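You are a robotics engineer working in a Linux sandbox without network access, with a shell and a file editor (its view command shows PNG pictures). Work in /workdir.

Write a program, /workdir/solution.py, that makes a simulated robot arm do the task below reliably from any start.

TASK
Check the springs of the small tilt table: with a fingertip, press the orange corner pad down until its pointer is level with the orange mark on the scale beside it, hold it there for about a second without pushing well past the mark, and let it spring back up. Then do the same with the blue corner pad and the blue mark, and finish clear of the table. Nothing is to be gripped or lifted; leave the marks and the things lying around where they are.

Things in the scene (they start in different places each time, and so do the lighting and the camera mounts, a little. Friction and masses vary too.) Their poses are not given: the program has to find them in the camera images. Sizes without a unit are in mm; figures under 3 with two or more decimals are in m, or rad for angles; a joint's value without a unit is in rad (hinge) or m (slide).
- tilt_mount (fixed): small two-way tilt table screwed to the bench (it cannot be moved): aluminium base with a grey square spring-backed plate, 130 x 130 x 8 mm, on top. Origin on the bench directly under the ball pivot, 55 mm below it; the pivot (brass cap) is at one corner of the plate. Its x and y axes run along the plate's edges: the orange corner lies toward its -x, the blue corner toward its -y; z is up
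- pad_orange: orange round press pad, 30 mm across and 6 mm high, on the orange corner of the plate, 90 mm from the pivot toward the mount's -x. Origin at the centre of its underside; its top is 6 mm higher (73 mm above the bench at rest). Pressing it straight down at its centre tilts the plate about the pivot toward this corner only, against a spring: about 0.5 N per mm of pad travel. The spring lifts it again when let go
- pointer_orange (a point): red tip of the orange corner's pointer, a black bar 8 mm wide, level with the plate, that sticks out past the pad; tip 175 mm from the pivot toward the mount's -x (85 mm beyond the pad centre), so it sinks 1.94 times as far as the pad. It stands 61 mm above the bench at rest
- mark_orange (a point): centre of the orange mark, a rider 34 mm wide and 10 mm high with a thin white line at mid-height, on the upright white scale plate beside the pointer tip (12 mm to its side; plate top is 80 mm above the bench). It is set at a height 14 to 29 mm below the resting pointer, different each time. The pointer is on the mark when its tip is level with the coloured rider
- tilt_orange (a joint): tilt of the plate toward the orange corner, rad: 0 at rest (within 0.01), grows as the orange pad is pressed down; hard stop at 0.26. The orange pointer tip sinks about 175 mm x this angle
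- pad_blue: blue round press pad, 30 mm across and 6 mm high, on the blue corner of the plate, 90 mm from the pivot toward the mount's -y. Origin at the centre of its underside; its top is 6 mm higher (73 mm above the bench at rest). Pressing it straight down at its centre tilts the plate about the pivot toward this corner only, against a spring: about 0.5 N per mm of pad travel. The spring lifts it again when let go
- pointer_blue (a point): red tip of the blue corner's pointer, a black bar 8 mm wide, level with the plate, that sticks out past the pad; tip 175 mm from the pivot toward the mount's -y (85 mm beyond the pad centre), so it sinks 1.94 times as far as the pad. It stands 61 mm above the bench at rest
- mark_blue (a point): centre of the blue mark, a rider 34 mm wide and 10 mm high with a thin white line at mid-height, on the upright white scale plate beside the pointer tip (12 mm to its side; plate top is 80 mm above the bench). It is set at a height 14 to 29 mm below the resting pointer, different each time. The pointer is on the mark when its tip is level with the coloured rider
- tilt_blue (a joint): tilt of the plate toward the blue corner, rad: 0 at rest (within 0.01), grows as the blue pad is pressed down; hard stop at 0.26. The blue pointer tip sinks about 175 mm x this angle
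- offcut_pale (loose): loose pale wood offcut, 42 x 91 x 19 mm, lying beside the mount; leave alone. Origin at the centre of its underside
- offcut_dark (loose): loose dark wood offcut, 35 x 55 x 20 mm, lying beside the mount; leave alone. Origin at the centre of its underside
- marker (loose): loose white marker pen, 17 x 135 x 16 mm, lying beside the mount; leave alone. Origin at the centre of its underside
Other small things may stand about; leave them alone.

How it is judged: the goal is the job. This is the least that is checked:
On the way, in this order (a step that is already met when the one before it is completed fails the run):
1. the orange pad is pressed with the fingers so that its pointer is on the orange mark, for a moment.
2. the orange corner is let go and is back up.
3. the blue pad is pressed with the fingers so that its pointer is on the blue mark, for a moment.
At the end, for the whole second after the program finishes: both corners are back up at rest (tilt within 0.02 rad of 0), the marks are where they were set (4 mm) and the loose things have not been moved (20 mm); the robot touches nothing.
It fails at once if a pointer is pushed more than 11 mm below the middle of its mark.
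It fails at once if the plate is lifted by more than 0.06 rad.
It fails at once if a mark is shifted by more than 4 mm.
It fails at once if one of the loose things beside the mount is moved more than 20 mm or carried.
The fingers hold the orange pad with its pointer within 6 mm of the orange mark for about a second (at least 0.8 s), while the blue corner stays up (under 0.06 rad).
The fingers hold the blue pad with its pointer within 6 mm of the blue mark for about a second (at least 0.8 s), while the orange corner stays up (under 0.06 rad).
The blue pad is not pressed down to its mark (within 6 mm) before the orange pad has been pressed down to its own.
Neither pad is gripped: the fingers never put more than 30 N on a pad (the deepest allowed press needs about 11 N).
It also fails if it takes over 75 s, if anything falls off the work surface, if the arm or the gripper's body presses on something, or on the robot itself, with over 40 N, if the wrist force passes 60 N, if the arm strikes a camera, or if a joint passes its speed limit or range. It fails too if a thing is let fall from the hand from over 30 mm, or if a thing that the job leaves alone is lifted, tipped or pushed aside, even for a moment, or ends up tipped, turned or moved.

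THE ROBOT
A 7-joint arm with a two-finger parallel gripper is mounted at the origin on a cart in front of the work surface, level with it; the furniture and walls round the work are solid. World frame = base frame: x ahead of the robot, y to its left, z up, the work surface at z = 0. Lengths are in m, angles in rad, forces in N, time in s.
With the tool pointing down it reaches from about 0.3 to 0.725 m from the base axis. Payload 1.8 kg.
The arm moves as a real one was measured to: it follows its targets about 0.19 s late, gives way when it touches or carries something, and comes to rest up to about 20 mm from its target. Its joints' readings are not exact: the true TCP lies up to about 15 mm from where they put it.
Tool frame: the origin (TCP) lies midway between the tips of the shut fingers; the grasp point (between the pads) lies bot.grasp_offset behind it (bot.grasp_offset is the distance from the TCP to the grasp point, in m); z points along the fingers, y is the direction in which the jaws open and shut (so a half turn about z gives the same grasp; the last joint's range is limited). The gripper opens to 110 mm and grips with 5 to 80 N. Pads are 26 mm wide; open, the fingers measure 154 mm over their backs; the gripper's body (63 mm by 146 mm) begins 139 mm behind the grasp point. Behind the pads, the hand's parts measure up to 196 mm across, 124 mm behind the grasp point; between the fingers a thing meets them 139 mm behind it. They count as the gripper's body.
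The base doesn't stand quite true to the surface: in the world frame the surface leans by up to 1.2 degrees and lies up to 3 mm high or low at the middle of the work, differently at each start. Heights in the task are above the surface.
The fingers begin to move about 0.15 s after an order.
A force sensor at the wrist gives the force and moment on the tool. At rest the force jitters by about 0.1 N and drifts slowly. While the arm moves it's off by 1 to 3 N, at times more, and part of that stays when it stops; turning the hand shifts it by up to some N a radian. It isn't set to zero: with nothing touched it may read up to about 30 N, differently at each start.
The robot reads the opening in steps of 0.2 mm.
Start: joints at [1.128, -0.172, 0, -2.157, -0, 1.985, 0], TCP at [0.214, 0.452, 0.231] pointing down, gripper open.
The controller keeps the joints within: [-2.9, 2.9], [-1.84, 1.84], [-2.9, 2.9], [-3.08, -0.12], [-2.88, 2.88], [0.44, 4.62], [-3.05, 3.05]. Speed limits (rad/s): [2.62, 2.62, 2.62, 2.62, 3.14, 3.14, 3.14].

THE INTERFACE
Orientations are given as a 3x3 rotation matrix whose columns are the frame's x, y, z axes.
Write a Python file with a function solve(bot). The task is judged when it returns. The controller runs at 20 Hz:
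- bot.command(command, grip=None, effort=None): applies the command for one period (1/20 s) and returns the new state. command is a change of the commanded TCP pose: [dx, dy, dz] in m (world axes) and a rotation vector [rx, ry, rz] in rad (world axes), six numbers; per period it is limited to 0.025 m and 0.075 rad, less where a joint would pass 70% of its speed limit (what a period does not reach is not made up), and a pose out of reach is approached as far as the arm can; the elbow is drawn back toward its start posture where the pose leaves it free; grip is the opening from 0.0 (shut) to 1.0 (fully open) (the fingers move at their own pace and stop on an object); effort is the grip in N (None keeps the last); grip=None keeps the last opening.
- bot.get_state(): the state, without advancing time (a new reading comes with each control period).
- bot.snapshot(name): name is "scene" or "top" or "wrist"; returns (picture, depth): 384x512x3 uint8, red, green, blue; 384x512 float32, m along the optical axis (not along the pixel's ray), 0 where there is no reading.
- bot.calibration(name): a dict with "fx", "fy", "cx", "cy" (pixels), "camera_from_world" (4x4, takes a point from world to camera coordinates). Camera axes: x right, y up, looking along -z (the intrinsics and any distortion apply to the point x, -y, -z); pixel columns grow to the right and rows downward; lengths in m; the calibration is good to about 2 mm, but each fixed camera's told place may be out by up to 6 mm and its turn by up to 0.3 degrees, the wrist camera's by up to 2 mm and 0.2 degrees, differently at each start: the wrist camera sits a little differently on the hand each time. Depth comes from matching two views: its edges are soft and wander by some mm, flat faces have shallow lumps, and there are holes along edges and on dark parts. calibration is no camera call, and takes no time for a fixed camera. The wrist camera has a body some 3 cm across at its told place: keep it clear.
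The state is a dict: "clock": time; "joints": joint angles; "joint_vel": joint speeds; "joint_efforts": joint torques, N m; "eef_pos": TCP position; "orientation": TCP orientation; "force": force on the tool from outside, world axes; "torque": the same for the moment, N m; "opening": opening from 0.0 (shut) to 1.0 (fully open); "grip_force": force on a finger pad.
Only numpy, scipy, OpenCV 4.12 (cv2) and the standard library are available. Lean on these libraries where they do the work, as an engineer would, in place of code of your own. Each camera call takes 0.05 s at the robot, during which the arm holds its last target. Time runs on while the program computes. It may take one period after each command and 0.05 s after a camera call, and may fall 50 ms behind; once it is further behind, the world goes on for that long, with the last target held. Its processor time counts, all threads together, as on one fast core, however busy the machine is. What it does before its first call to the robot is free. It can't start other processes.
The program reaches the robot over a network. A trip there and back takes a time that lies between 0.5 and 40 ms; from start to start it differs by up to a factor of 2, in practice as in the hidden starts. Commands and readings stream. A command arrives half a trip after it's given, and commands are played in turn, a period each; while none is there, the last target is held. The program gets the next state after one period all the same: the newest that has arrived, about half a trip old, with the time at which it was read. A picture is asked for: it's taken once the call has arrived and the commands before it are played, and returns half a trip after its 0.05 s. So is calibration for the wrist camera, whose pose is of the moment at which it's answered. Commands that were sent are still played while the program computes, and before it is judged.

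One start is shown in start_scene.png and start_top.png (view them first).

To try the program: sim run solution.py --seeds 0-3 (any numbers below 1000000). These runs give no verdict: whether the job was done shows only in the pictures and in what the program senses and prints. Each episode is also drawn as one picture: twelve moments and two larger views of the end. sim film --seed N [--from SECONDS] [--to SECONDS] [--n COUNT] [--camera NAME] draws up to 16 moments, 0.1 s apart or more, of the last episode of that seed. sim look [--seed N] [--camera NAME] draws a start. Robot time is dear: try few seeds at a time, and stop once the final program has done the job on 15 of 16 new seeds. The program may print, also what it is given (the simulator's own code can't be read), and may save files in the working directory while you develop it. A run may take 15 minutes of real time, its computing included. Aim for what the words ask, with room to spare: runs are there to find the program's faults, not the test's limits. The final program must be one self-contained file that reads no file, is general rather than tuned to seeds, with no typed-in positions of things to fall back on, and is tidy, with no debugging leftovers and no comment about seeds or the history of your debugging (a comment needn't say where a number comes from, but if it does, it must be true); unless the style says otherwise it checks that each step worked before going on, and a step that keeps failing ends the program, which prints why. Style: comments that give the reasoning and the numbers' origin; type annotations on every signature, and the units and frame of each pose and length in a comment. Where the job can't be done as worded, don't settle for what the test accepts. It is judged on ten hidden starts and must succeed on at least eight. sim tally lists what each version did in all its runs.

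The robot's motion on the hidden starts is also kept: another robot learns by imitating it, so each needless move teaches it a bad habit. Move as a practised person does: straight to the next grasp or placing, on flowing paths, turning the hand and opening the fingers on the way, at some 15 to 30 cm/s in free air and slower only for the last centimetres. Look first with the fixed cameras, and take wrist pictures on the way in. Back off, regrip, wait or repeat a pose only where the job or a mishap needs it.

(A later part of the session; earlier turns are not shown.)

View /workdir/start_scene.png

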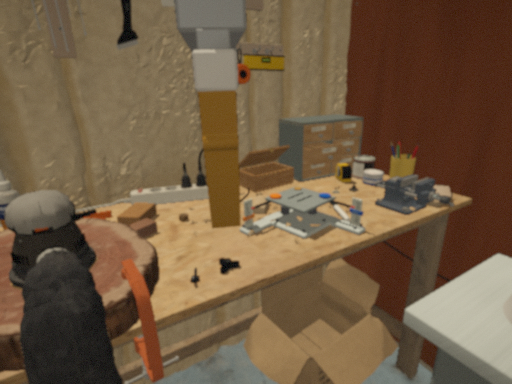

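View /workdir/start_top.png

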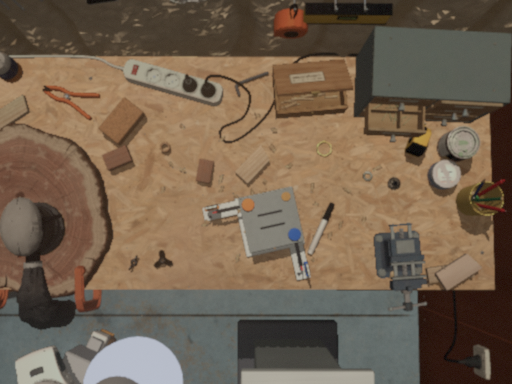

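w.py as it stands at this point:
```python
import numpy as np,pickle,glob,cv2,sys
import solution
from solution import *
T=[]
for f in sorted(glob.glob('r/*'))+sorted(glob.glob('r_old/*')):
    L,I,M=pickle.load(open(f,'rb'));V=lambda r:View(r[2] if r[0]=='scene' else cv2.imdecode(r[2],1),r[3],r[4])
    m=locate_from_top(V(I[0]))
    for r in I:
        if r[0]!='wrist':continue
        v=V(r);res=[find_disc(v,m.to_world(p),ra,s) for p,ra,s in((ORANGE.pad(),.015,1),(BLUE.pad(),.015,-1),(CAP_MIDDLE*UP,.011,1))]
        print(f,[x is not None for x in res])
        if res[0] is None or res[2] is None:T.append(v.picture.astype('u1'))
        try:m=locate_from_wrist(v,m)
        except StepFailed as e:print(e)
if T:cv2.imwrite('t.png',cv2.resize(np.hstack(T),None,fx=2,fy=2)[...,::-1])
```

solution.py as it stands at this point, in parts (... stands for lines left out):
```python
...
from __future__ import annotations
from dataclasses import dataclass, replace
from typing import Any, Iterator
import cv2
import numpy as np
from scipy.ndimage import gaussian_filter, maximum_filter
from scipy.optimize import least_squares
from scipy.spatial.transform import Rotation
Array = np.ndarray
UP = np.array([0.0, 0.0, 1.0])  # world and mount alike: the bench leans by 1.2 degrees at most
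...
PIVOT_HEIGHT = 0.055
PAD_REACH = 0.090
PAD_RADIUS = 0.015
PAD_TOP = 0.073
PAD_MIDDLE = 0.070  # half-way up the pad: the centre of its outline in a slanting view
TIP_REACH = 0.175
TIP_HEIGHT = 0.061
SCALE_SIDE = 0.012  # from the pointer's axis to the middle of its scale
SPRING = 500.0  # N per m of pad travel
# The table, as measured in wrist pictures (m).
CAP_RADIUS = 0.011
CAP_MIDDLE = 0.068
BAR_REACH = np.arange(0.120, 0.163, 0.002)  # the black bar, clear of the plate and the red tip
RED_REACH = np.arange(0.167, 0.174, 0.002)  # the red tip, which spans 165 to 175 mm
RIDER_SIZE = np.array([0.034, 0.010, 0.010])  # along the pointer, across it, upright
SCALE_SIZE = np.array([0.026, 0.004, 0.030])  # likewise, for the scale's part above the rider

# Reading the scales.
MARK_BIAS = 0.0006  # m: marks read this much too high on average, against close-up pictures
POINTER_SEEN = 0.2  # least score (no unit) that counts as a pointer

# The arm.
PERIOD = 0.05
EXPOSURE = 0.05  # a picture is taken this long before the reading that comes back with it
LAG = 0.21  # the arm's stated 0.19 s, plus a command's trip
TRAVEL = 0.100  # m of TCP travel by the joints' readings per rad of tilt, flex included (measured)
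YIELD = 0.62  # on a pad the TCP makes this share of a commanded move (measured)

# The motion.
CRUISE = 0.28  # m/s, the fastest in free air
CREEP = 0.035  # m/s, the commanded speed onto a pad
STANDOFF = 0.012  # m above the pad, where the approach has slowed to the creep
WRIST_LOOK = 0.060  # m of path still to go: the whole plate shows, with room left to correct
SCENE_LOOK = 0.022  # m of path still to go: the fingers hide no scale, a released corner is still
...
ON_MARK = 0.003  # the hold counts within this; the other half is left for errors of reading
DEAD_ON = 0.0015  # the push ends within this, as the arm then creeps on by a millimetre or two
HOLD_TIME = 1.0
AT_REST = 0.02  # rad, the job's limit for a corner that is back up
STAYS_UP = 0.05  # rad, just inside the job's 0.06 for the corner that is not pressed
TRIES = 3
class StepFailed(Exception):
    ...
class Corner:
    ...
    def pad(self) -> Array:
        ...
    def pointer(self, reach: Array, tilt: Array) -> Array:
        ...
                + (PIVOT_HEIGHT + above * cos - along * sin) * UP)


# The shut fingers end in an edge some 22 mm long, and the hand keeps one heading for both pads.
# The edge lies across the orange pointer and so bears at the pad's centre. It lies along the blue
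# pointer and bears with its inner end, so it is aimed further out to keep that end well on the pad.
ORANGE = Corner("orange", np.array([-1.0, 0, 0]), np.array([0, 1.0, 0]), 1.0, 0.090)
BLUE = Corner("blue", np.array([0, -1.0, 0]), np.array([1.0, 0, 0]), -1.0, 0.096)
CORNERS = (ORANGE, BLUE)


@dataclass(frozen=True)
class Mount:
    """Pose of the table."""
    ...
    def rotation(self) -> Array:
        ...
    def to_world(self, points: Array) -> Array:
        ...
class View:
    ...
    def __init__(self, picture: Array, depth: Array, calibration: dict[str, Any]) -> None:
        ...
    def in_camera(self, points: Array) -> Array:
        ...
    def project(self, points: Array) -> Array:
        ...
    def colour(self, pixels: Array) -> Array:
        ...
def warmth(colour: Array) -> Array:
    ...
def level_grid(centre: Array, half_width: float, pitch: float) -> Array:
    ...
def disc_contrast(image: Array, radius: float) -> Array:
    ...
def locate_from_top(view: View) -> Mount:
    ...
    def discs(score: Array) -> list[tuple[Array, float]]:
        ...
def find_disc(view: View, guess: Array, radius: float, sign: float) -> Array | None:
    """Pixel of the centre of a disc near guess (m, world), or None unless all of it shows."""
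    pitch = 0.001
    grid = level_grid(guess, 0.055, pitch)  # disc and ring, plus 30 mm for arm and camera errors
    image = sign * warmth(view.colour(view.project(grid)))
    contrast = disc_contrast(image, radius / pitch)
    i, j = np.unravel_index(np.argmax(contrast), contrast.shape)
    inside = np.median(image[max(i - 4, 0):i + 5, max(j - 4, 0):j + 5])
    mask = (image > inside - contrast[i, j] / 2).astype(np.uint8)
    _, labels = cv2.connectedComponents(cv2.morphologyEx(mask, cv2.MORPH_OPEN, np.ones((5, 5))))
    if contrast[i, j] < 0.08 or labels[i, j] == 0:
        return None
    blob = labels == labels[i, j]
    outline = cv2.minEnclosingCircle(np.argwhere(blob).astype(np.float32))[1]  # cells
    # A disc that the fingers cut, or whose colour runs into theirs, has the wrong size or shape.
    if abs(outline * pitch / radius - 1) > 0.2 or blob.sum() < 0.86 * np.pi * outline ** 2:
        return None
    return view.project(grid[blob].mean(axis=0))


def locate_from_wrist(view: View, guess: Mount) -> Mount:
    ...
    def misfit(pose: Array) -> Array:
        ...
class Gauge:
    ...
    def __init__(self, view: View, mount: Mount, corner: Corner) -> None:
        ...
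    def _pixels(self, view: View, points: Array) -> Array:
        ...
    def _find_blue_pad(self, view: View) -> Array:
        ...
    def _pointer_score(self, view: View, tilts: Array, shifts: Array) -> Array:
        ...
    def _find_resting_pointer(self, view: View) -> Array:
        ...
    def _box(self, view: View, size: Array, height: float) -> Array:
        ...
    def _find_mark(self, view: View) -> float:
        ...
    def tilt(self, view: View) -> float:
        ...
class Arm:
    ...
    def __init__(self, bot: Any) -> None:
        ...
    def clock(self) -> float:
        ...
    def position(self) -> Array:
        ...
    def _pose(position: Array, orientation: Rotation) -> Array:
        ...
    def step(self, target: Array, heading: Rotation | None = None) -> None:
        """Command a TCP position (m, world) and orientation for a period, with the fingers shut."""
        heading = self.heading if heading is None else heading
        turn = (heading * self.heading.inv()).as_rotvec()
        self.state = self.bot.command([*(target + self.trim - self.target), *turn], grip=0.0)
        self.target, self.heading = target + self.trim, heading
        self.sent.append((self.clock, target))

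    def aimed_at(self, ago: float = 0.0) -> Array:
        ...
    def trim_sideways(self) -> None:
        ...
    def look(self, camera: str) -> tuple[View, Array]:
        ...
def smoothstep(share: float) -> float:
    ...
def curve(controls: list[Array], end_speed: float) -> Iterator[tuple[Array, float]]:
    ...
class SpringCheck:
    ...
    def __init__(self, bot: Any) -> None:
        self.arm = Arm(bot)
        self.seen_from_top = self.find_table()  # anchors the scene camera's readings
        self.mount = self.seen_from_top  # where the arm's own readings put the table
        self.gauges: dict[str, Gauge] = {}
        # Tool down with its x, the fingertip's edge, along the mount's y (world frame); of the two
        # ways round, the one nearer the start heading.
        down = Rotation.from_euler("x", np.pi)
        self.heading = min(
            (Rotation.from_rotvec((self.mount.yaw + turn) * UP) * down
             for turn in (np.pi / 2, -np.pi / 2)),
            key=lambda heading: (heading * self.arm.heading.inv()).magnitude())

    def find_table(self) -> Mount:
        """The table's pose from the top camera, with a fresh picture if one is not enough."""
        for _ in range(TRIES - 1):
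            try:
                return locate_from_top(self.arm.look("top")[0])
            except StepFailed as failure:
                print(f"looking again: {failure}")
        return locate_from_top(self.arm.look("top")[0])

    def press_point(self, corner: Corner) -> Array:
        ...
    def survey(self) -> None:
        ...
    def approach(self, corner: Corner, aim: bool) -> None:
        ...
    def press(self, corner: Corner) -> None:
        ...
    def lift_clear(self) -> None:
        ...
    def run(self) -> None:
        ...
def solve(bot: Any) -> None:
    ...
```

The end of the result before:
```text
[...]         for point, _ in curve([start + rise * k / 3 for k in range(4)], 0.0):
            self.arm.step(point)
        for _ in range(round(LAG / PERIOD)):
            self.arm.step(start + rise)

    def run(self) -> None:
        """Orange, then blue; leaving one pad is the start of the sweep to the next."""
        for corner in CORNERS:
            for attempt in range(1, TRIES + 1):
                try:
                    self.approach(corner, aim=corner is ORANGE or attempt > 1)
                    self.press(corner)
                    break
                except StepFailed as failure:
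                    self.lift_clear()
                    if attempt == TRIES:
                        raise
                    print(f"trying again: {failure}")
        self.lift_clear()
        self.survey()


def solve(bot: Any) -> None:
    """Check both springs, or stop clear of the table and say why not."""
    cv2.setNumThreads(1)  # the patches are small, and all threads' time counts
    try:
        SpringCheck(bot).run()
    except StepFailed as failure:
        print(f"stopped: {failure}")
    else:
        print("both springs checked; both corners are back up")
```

```bash
cd /workdir; sed -i 's/# The table, as measured in wrist pictures (m)./# The table, as estimated from wrist pictures (m)./' solution.py; sim run solution.py --seeds 100-103
```

```text
seed 100: ran (11.43 s)
  peaks (forces smoothed over 0.04 s; joint_speed as a share of its limit): {'wrist_N': 3.98, 'joint_speed': 0.19}
  printed:
    orange: mark 12.6 mm down, held -0.5 mm from it with 3.5 N
    blue: mark 14.2 mm down, held -0.4 mm from it with 2.7 N
    both springs checked; both corners are back up
seed 101: ran (11.97 s)
  peaks (forces smoothed over 0.04 s; joint_speed as a share of its limit): {'wrist_N': 6.81, 'joint_speed': 0.21}
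  printed:
    orange: mark 21.2 mm down, held -0.1 mm from it with 5.6 N
    blue: mark 27.4 mm down, held -0.9 mm from it with 6.5 N
    both springs checked; both corners are back up
seed 102: ran (11.53 s)
  peaks (forces smoothed over 0.04 s; joint_speed as a share of its limit): {'wrist_N': 7.77, 'joint_speed': 0.27}
  printed:
    orange: mark 27.4 mm down, held -0.5 mm from it with 7.0 N
    blue: mark 17.9 mm down, held -0.7 mm from it with 4.2 N
    both springs checked; both corners are back up
seed 103: ran (11.63 s)
  peaks (forces smoothed over 0.04 s; joint_speed as a share of its limit): {'wrist_N': 6.27, 'joint_speed': 0.25}
  printed:
    orange: mark 24.8 mm down, held -0.4 mm from it with 5.7 N
    blue: mark 24.2 mm down, held -0.7 mm from it with 5.3 N
    both springs checked; both corners are back up
seed 100 drawn, picture: /workdir/pics/film_32_100.png
seed 101 drawn, picture: /workdir/pics/film_32_101.png
seed 102 drawn, picture: /workdir/pics/film_32_102.png
seed 103 drawn, picture: /workdir/pics/film_32_103.png
4 run
```

```bash
cd /workdir; sim film --seed 100 --from 2 --to 11 --n 16 --camera wrist
```

View /workdir/pics/film_32_100.png

```text
picture: /workdir/pics/part_0_100.png
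```

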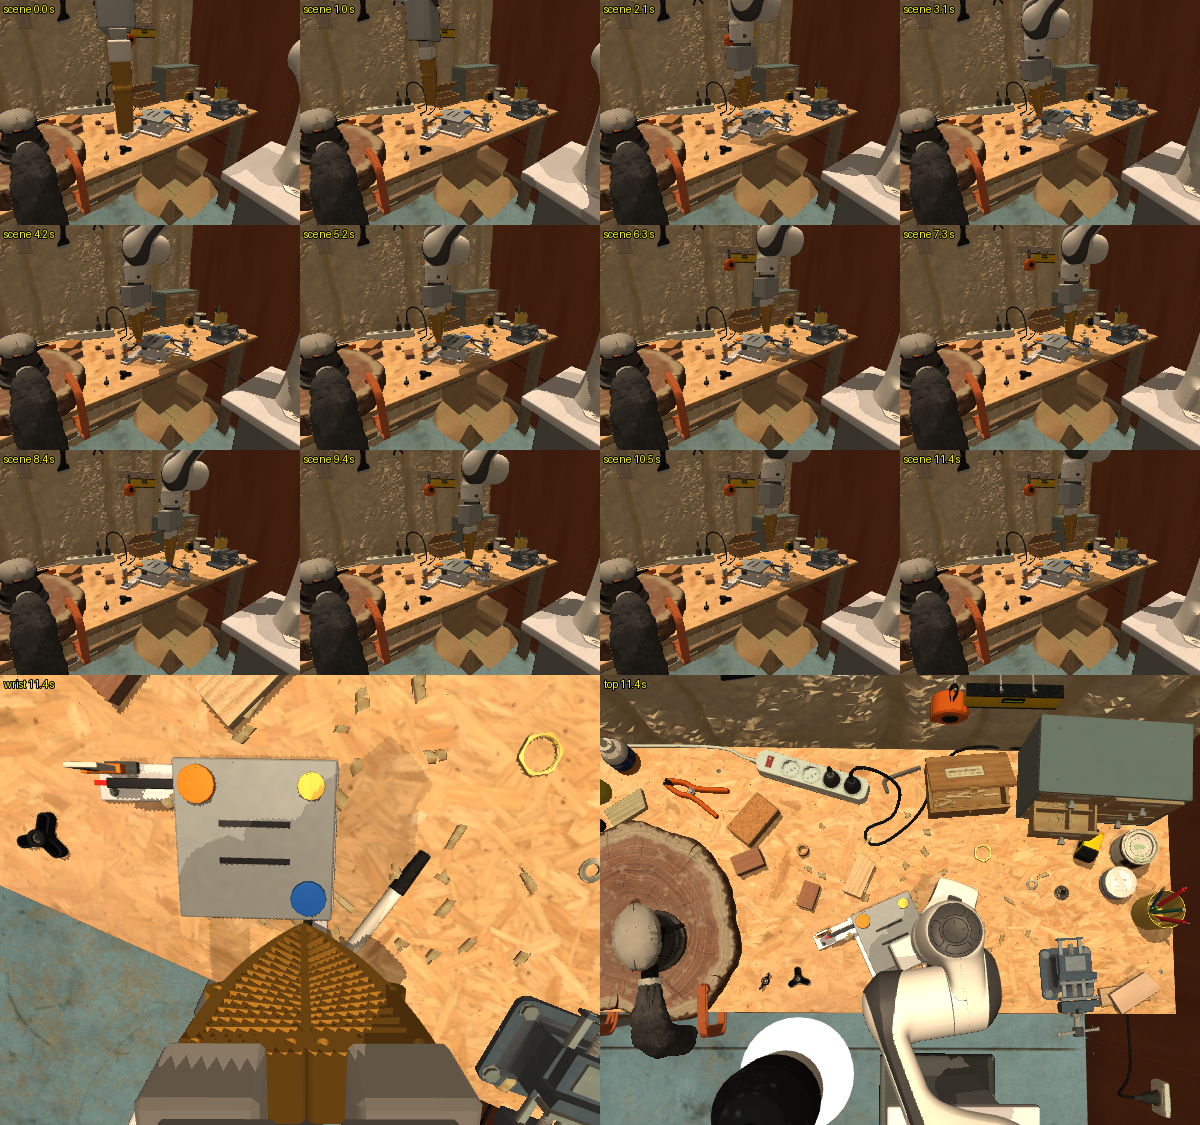

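View /workdir/pics/part_0_100.png

```bash
cd /workdir; sim run solution.py --seeds 104-115 | cut -c1-130 | sed 's/peaks (.*limit)//'
```

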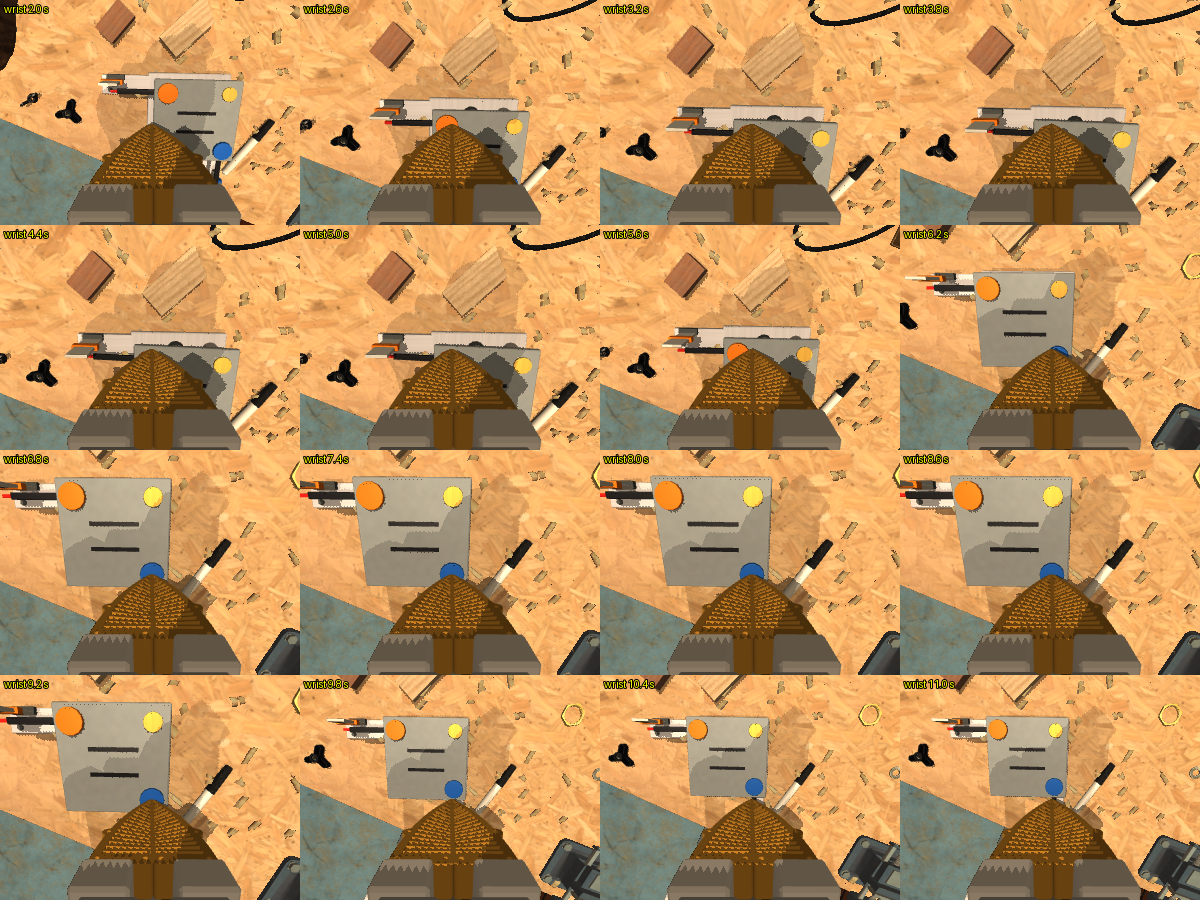

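```text
seed 104: ran (11.67 s)
  : {'wrist_N': 6.96, 'joint_speed': 0.18}
  printed:
    orange: mark 23.0 mm down, held +0.4 mm from it with 6.4 N
    blue: mark 14.5 mm down, held -1.3 mm from it with 2.9 N
    both springs checked; both corners are back up
seed 105: ran (11.77 s)
  : {'wrist_N': 6.43, 'joint_speed': 0.15}
  printed:
    orange: mark 21.6 mm down, held -0.2 mm from it with 5.5 N
    blue: mark 24.5 mm down, held -0.8 mm from it with 5.9 N
    both springs checked; both corners are back up
seed 106: ran (11.76 s)
  : {'wrist_N': 6.0, 'joint_speed': 0.21}
  printed:
    orange: mark 20.0 mm down, held +0.1 mm from it with 5.8 N
    blue: mark 22.5 mm down, held -0.7 mm from it with 5.2 N
    both springs checked; both corners are back up
seed 107: ran (11.31 s)
  : {'wrist_N': 4.29, 'joint_speed': 0.22}
  printed:
    orange: mark 15.2 mm down, held -0.2 mm from it with 3.5 N
    blue: mark 16.7 mm down, held -0.8 mm from it with 4.3 N
    both springs checked; both corners are back up
seed 108: ran (11.34 s)
  : {'wrist_N': 5.96, 'joint_speed': 0.26}
  printed:
    orange: mark 22.1 mm down, held +0.1 mm from it with 5.5 N
    blue: mark 23.4 mm down, held -0.2 mm from it with 4.7 N
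    both springs checked; both corners are back up
seed 109: ran (12.0 s)
  : {'wrist_N': 6.65, 'joint_speed': 0.19}
  printed:
    orange: mark 14.3 mm down, held +0.2 mm from it with 2.8 N
    blue: mark 25.8 mm down, held -0.5 mm from it with 6.3 N
    both springs checked; both corners are back up
seed 110: ran (12.25 s)
  : {'wrist_N': 7.48, 'joint_speed': 0.19}
  printed:
    orange: mark 24.6 mm down, held -0.3 mm from it with 7.0 N
    blue: mark 25.2 mm down, held -1.1 mm from it with 6.2 N
    both springs checked; both corners are back up
seed 111: ran (12.27 s)
  : {'wrist_N': 6.36, 'joint_speed': 0.21}
  printed:
    orange: mark 19.3 mm down, held -0.1 mm from it with 4.3 N
    blue: mark 22.6 mm down, held -0.4 mm from it with 5.8 N
    both springs checked; both corners are back up
seed 112: ran (13.28 s)
  : {'wrist_N': 7.05, 'joint_speed': 0.59}
  printed:
    trying again: the wrist camera shows too little of the plate
    orange: mark 15.0 mm down, held -0.9 mm from it with 3.8 N
    blue: mark 26.8 mm down, held -1.1 mm from it with 6.5 N
    both springs checked; both corners are back up
seed 113: ran (12.13 s)
  : {'wrist_N': 7.83, 'joint_speed': 0.22}
  printed:
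    orange: mark 25.0 mm down, held -0.2 mm from it with 7.2 N
    blue: mark 24.0 mm down, held -0.8 mm from it with 6.1 N
    both springs checked; both corners are back up
seed 114: ran (12.23 s)
  : {'wrist_N': 7.58, 'joint_speed': 0.2}
  printed:
    orange: mark 26.8 mm down, held +0.0 mm from it with 7.0 N
    blue: mark 14.1 mm down, held -1.1 mm from it with 2.6 N
    both springs checked; both corners are back up
seed 115: ran (12.08 s)
  : {'wrist_N': 7.24, 'joint_speed': 0.27}
  printed:
    orange: mark 20.2 mm down, held +1.7 mm from it with 5.4 N
    blue: mark 27.3 mm down, held -0.6 mm from it with 7.1 N
    both springs checked; both corners are back up
seed 104 drawn, picture: /workdir/pics/film_44_104.png
seed 105 drawn, picture: /workdir/pics/film_44_105.png
seed 106 drawn, picture: /workdir/pics/film_44_106.png
seed 107 drawn, picture: /workdir/pics/film_44_107.png
seed 108 drawn, picture: /workdir/pics/film_44_108.png
seed 109 drawn, picture: /workdir/pics/film_44_109.png
seed 110 drawn, picture: /workdir/pics/film_44_110.png
seed 111 drawn, picture: /workdir/pics/film_44_111.png
seed 112 drawn, picture: /workdir/pics/film_44_112.png
seed 113 drawn, picture: /workdir/pics/film_44_113.png
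seed 114 drawn, picture: /workdir/pics/film_44_114.png
seed 115 drawn, picture: /workdir/pics/film_44_115.png
12 run
```

```bash
cd /workdir; mv r/* r_old; (cat solution.py; echo EXTRA=0; cat tail.py) > dbg.py; sim run dbg.py --seeds 112 | grep -v drawn; sed 's/^    if contrast\[i, j\] < 0.08/    print("   ij",i,j,"c %.2f"%contrast[i,j],end=" ")\n&/; s/^    # A disc that the fingers/    print("size %.2f round %.2f"%(outline*pitch\/radius,blob.sum()\/np.pi\/outline**2))\n&/' solution.py > /tmp/solution.py;  python3 /tmp/w.py | head -16; python3 an.py q r/*.pkl | cut -c1-200; python3 w.py >/dev/null
```

View /workdir/t.png

```text
seed 112: ran (13.34 s, 0.06 s of it while the program computed)
  peaks (forces smoothed over 0.04 s; joint_speed as a share of its limit): {'wrist_N': 7.05, 'joint_speed': 0.59}
  printed:
    trying again: the wrist camera shows too little of the plate
    orange: mark 15.0 mm down, held -0.9 mm from it with 3.8 N
    blue: mark 26.8 mm down, held -1.1 mm from it with 6.5 N
    both springs checked; both corners are back up
    r/17352026.pkl
1 run
   ij 21 77 c 0.08    ij 65 51 c 0.39 size 0.97 round 0.95
   ij 54 57 c 0.12 size 5.29 round 0.50
r/17352026.pkl [False, True, False]
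   ij 21 77 c 0.08    ij 65 51 c 0.39 size 0.97 round 0.95
   ij 54 57 c 0.12 size 5.29 round 0.50
the wrist camera shows too little of the plate
   ij 56 59 c 0.12 size 3.82 round 0.54
   ij 64 51 c 0.41 size 0.99 round 0.99
   ij 64 47 c 0.26 size 1.01 round 0.97
r/17352026.pkl [False, True, True]
   ij 56 59 c 0.12 size 3.82 round 0.54
   ij 64 51 c 0.41 size 0.99 round 0.99
   ij 64 47 c 0.26 size 1.01 round 0.97
   ij 66 58 c 0.42 size 1.01 round 0.98
   ij 63 60 c 0.42 size 1.01 round 0.95
   ij 63 56 c 0.26 size 0.99 round 0.99
r/17352026.pkl
  orange t 3.8 6.2 wrist-top [ 7.6 -5.1  5.5] end-aim [  3.8   4.  -11.3]
  blue t 7.5 10.6 wrist-top [ 7.6 -5.1  5.5] end-aim [ -7.1  -0.7 -21.1]
   orange minpeak 0.51 max2nd/peak 0.24 pad [1.3 0. ] fine [0.6 0.2] mark 15.0 0 [-0.2  4.6  8.1 12.3 13.3 13.7 14.  14.2 -0.2 -0.2 -0.2 -0.2 -0.2 -0.3 -0.3 -0.2 -0.3 -0.2]
   blue minpeak 0.78 max2nd/peak 0.58 pad [1.3 0. ] fine [-0.5 -0.2] mark 26.9 0 [ 0.2  0.  -0.7 -1.  -1.  -1.4 -1.6 -1.6  0.2 11.6 16.3 22.9 25.6 25.7 25.7 25.9 25.7  0. ]
Traceback (most recent call last):
  File "/workdir/an.py", line 36, in <module>
    cv2.imwrite('s.png',np.vstack(T)[...,::-1]);cv2.imwrite('t.png',np.vstack([np.hstack(W[i:i+2]) for i in range(0,len(W)-1,2)])[...,::-1]);cv2.imwrite('dd.png',np.vstack(PL)[...,::-1])
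                                                                    ~~~~~~~~~^^^^^^^^^^^^^^^^^^^^^^^^^^^^^^^^^^^^^^^^^^^^^^^^^^^^
ValueError: need at least one array to concatenate
```

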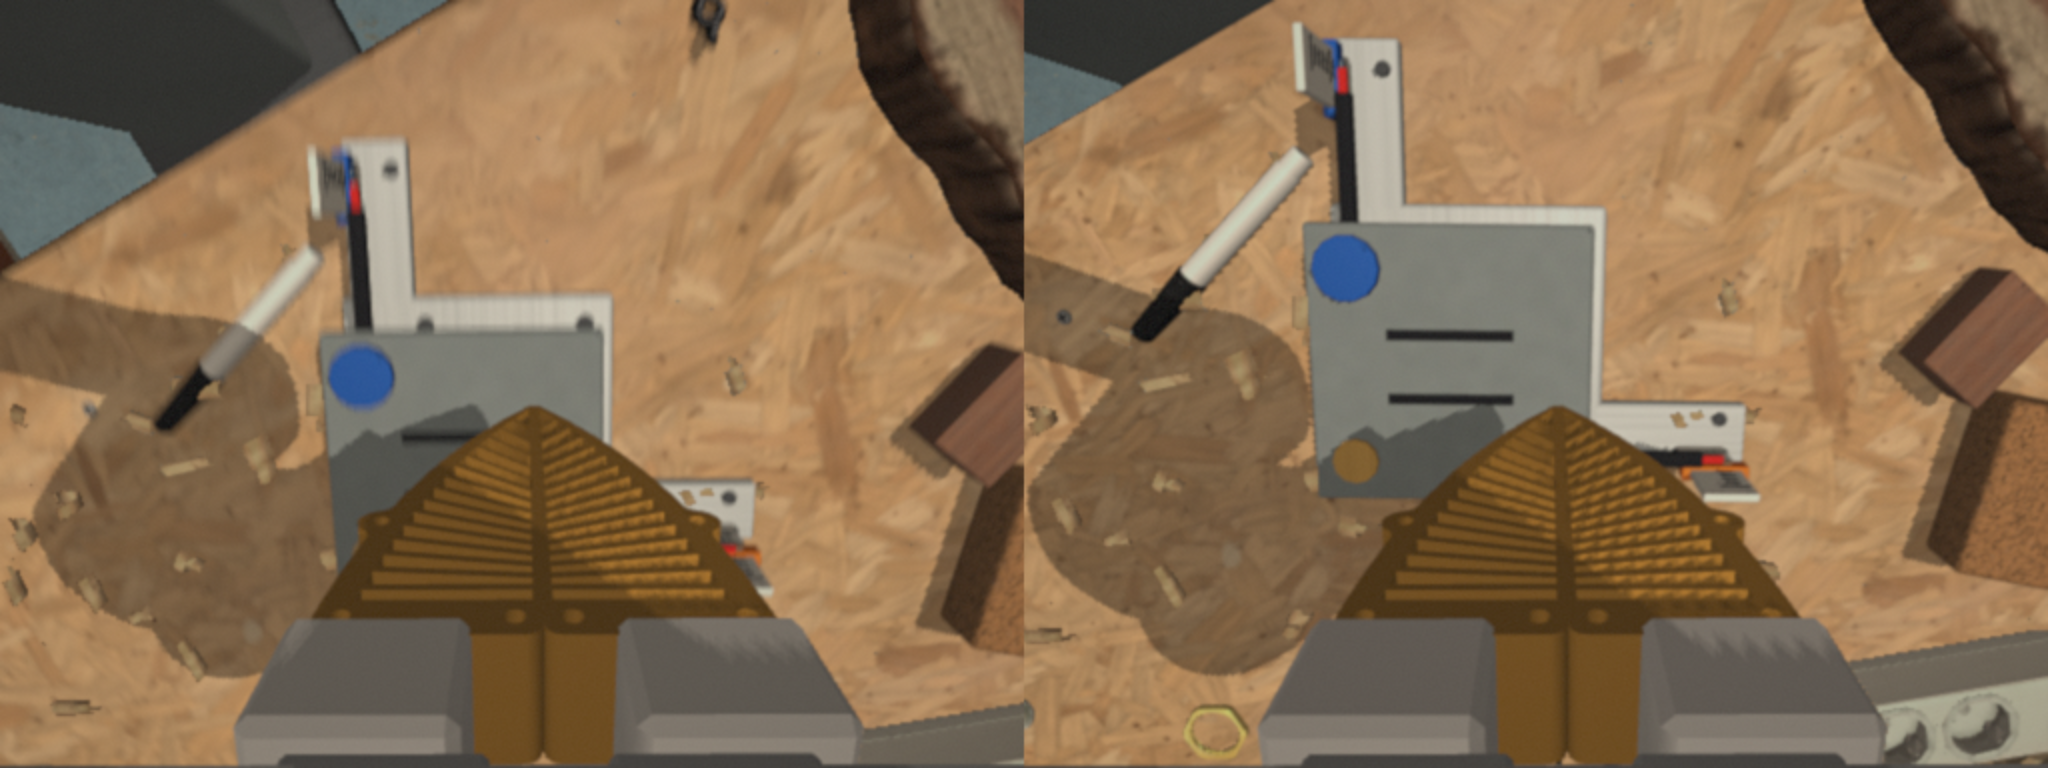

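```bash
cd /workdir; python3 - <<'E'
s=open('solution.py').read()
def rep(a,b):
    global s
    assert s.count(a)==1,a
    s=s.replace(a,b)
a=s.index("        # Tool down with its x");b=s.index("    def find_table")
s=s[:a]+'''        # Tool down with its x, the fingertip's edge, along the mount's +y (world frame). The wrist
        # camera is on that side; the other way round the fingers would hide the plate from it.
        self.heading = Rotation.from_euler("xz", [np.pi, self.mount.yaw + np.pi / 2])

'''+s[b:]
rep("""        heading = self.heading if heading is None else heading
        turn = (heading * self.heading.inv()).as_rotvec()
""","""        turn = np.zeros(3) if heading is None else (heading * self.heading.inv()).as_rotvec()
        turn *= MAX_TURN / max(np.linalg.norm(turn), MAX_TURN)  # later periods make up the rest
""")
rep("self.target, self.heading = target + self.trim, heading","self.target, self.heading = target + self.trim, Rotation.from_rotvec(turn) * self.heading")
rep("EXPOSURE = 0.05 ","MAX_TURN = 0.07  # rad a period, just inside the controller's 0.075\nEXPOSURE = 0.05 ")
rep("-1.0, 0.096)","-1.0, 0.093)")
open('solution.py','w').write(s)
E
awk 'length>100' solution.py; sim run solution.py --seeds 112 | sed 's/peaks (.*limit)//'
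```

```text
seed 112: ran (11.73 s)
  : {'wrist_N': 7.73, 'joint_speed': 0.29}
  printed:
    orange: mark 15.0 mm down, held -0.7 mm from it with 3.5 N
    blue: mark 26.4 mm down, held -0.6 mm from it with 7.2 N
    both springs checked; both corners are back up
seed 112 drawn, picture: /workdir/pics/film_46_112.png
1 run
```

```bash
cd /workdir; sim run solution.py --seeds 200-215 | sed 's/peaks (.*limit)//' | tee final.txt | grep -v "printed:"
```

```text
seed 200: ran (11.63 s)
  : {'wrist_N': 6.17, 'joint_speed': 0.17}
    orange: mark 20.8 mm down, held +1.0 mm from it with 5.2 N
    blue: mark 17.9 mm down, held -0.8 mm from it with 4.5 N
    both springs checked; both corners are back up
seed 201: ran (12.02 s)
  : {'wrist_N': 7.27, 'joint_speed': 0.27}
    orange: mark 25.9 mm down, held +1.0 mm from it with 7.0 N
    blue: mark 23.3 mm down, held -1.0 mm from it with 5.5 N
    both springs checked; both corners are back up
seed 202: ran (11.62 s)
  : {'wrist_N': 5.15, 'joint_speed': 0.21}
    orange: mark 16.3 mm down, held +0.2 mm from it with 4.1 N
    blue: mark 19.4 mm down, held -0.9 mm from it with 5.2 N
    both springs checked; both corners are back up
seed 203: ran (12.17 s)
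  : {'wrist_N': 6.39, 'joint_speed': 0.18}
    orange: mark 17.9 mm down, held +0.7 mm from it with 4.7 N
    blue: mark 23.1 mm down, held -0.7 mm from it with 6.3 N
    both springs checked; both corners are back up
seed 204: ran (12.61 s)
  : {'wrist_N': 8.51, 'joint_speed': 0.18}
    orange: mark 29.5 mm down, held -0.6 mm from it with 7.3 N
    blue: mark 23.1 mm down, held -0.5 mm from it with 5.7 N
    both springs checked; both corners are back up
seed 205: ran (11.75 s)
  : {'wrist_N': 6.77, 'joint_speed': 0.26}
    orange: mark 20.1 mm down, held -0.2 mm from it with 5.0 N
    blue: mark 23.8 mm down, held -0.3 mm from it with 6.2 N
    both springs checked; both corners are back up
seed 206: ran (11.62 s)
  : {'wrist_N': 8.19, 'joint_speed': 0.28}
    orange: mark 22.6 mm down, held +0.3 mm from it with 5.4 N
    blue: mark 28.8 mm down, held -0.4 mm from it with 7.8 N
    both springs checked; both corners are back up
seed 207: ran (11.67 s)
  : {'wrist_N': 6.38, 'joint_speed': 0.24}
    orange: mark 13.7 mm down, held +0.4 mm from it with 2.8 N
    blue: mark 24.3 mm down, held -0.8 mm from it with 5.7 N
    both springs checked; both corners are back up
seed 208: ran (11.45 s)
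  : {'wrist_N': 6.06, 'joint_speed': 0.19}
    orange: mark 15.4 mm down, held +0.0 mm from it with 4.0 N
    blue: mark 22.6 mm down, held -0.4 mm from it with 6.1 N
    both springs checked; both corners are back up
seed 209: ran (11.81 s)
  : {'wrist_N': 6.62, 'joint_speed': 0.22}
    orange: mark 23.9 mm down, held -0.4 mm from it with 6.1 N
    blue: mark 18.4 mm down, held -0.1 mm from it with 4.7 N
    both springs checked; both corners are back up
seed 210: ran (11.77 s)
  : {'wrist_N': 7.54, 'joint_speed': 0.18}
    orange: mark 18.0 mm down, held -0.2 mm from it with 4.8 N
    blue: mark 27.3 mm down, held -0.8 mm from it with 7.0 N
    both springs checked; both corners are back up
seed 211: ran (11.69 s)
  : {'wrist_N': 4.84, 'joint_speed': 0.19}
    orange: mark 16.4 mm down, held -0.3 mm from it with 3.4 N
    blue: mark 18.4 mm down, held -0.5 mm from it with 4.6 N
    both springs checked; both corners are back up
seed 212: ran (12.15 s)
  : {'wrist_N': 6.16, 'joint_speed': 0.18}
    orange: mark 21.6 mm down, held -0.2 mm from it with 5.3 N
    blue: mark 24.5 mm down, held -0.5 mm from it with 5.5 N
    both springs checked; both corners are back up
seed 213: ran (11.78 s)
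  : {'wrist_N': 6.06, 'joint_speed': 0.19}
    orange: mark 18.4 mm down, held -0.2 mm from it with 4.2 N
    blue: mark 23.4 mm down, held -0.9 mm from it with 6.2 N
    both springs checked; both corners are back up
seed 214: ran (11.43 s)
  : {'wrist_N': 4.96, 'joint_speed': 0.18}
    orange: mark 14.3 mm down, held +0.0 mm from it with 3.5 N
    blue: mark 18.0 mm down, held -0.8 mm from it with 4.2 N
    both springs checked; both corners are back up
seed 215: ran (12.12 s)
  : {'wrist_N': 7.83, 'joint_speed': 0.18}
    orange: mark 28.4 mm down, held -0.5 mm from it with 7.1 N
    blue: mark 13.5 mm down, held -0.8 mm from it with 2.9 N
    both springs checked; both corners are back up
seed 200 drawn, picture: /workdir/pics/film_62_200.png
seed 201 drawn, picture: /workdir/pics/film_62_201.png
seed 202 drawn, picture: /workdir/pics/film_62_202.png
seed 203 drawn, picture: /workdir/pics/film_62_203.png
seed 204 drawn, picture: /workdir/pics/film_62_204.png
seed 205 drawn, picture: /workdir/pics/film_62_205.png
seed 206 drawn, picture: /workdir/pics/film_62_206.png
seed 207 drawn, picture: /workdir/pics/film_62_207.png
seed 208 drawn, picture: /workdir/pics/film_62_208.png
seed 209 drawn, picture: /workdir/pics/film_62_209.png
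seed 210 drawn, picture: /workdir/pics/film_62_210.png
seed 211 drawn, picture: /workdir/pics/film_62_211.png
seed 212 drawn, picture: /workdir/pics/film_62_212.png
seed 213 drawn, picture: /workdir/pics/film_62_213.png
seed 214 drawn, picture: /workdir/pics/film_62_214.png
seed 215 drawn, picture: /workdir/pics/film_62_215.png
16 run
```

```bash
cd /workdir; python3 - <<'E'
import cv2,numpy as np
T=[cv2.resize(cv2.imread(f'pics/film_62_{s}.png')[675:,:600],None,fx=.7,fy=.7,interpolation=cv2.INTER_AREA) for s in range(200,216)]
cv2.imwrite('t.png',np.vstack([np.hstack(T[i:i+4]) for i in range(0,16,4)]))
E
sim film --seed 204 --from 3 --to 12 --n 16 --camera wrist; sim tally | tail -15; grep -n -i "seed\|self.q\|debug" solution.py; rm -rf d r r_old g dbg.py old.py truth.py tail.py ex.py cap.py v*.py an.py off.py ev.py ov.py tl.py tr.py w.py looks.txt s.png dd.png __pycache__
```

View /workdir/t.png

```text
picture: /workdir/pics/part_1_204.png
version 1, cap.py: 6 runs, on seeds 0-5; peak wrist force 0 N, highest fall 0 mm, largest shift of a thing to be left alone 0 mm
version 2, ex.py: 1 runs, on seeds 0; peak wrist force 5 N, highest fall 0 mm, largest shift of a thing to be left alone 0 mm
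version 3, ex.py: 1 runs, on seeds 1; peak wrist force 5 N, highest fall 0 mm, largest shift of a thing to be left alone 0 mm
version 4, dbg.py: 3 runs, on seeds 0-2; peak wrist force 8 N, highest fall 0 mm, largest shift of a thing to be left alone 0 mm
version 5, dbg.py: 6 runs, on seeds 3-8; peak wrist force 7 N, highest fall 0 mm, largest shift of a thing to be left alone 0 mm
version 6, truth.py: 7 runs, on seeds 4,6-7,11,18,41,44; peak wrist force 5 N, highest fall 0 mm, largest shift of a thing to be left alone 0 mm
version 7, dbg.py: 4 runs, on seeds 7,11,18,44; peak wrist force 9 N, highest fall 0 mm, largest shift of a thing to be left alone 0 mm
version 8, solution.py: 16 runs, on seeds 100-115; peak wrist force 8 N, highest fall 0 mm, largest shift of a thing to be left alone 0 mm
version 9, dbg.py: 1 runs, on seeds 112; peak wrist force 7 N, highest fall 0 mm, largest shift of a thing to be left alone 0 mm
version 10, solution.py as it stands: 17 runs, on seeds 112,200-215; peak wrist force 8 N, highest fall 0 mm, largest shift of a thing to be left alone 0 mm
```

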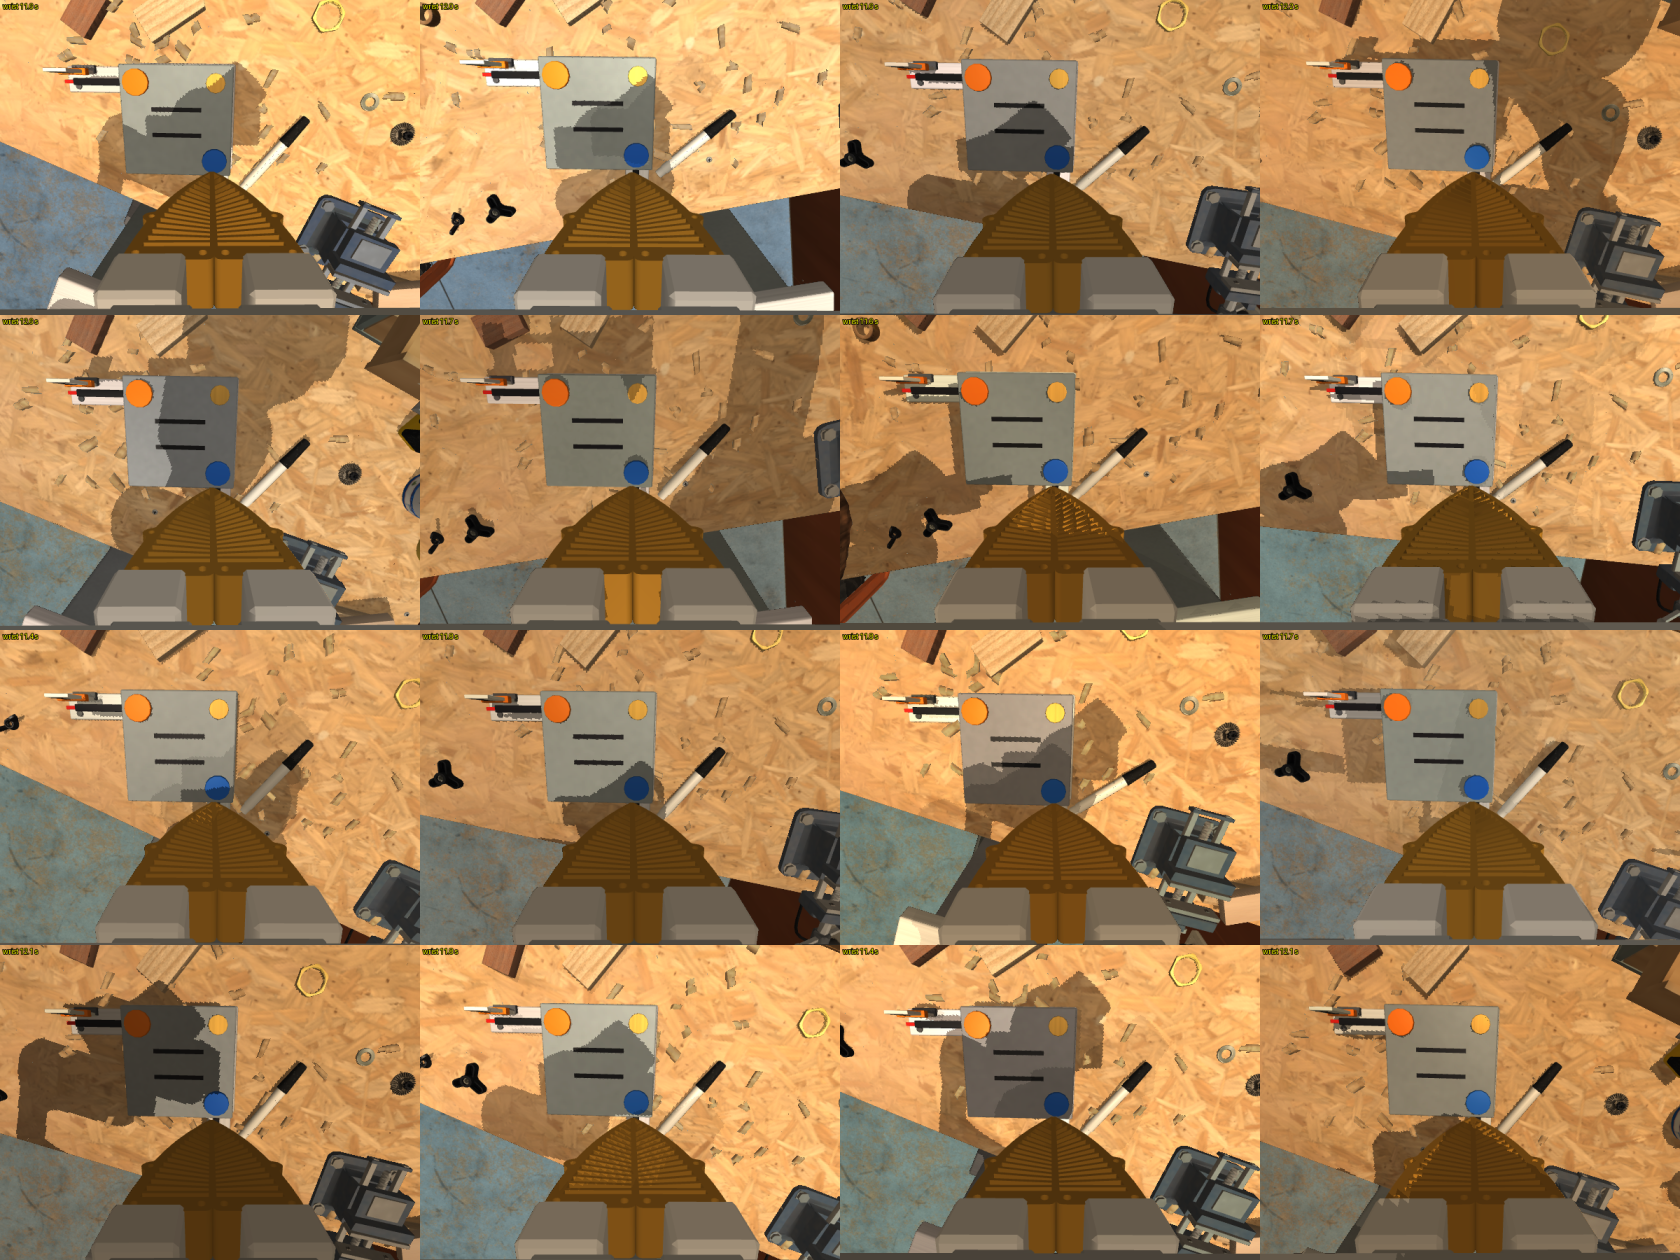

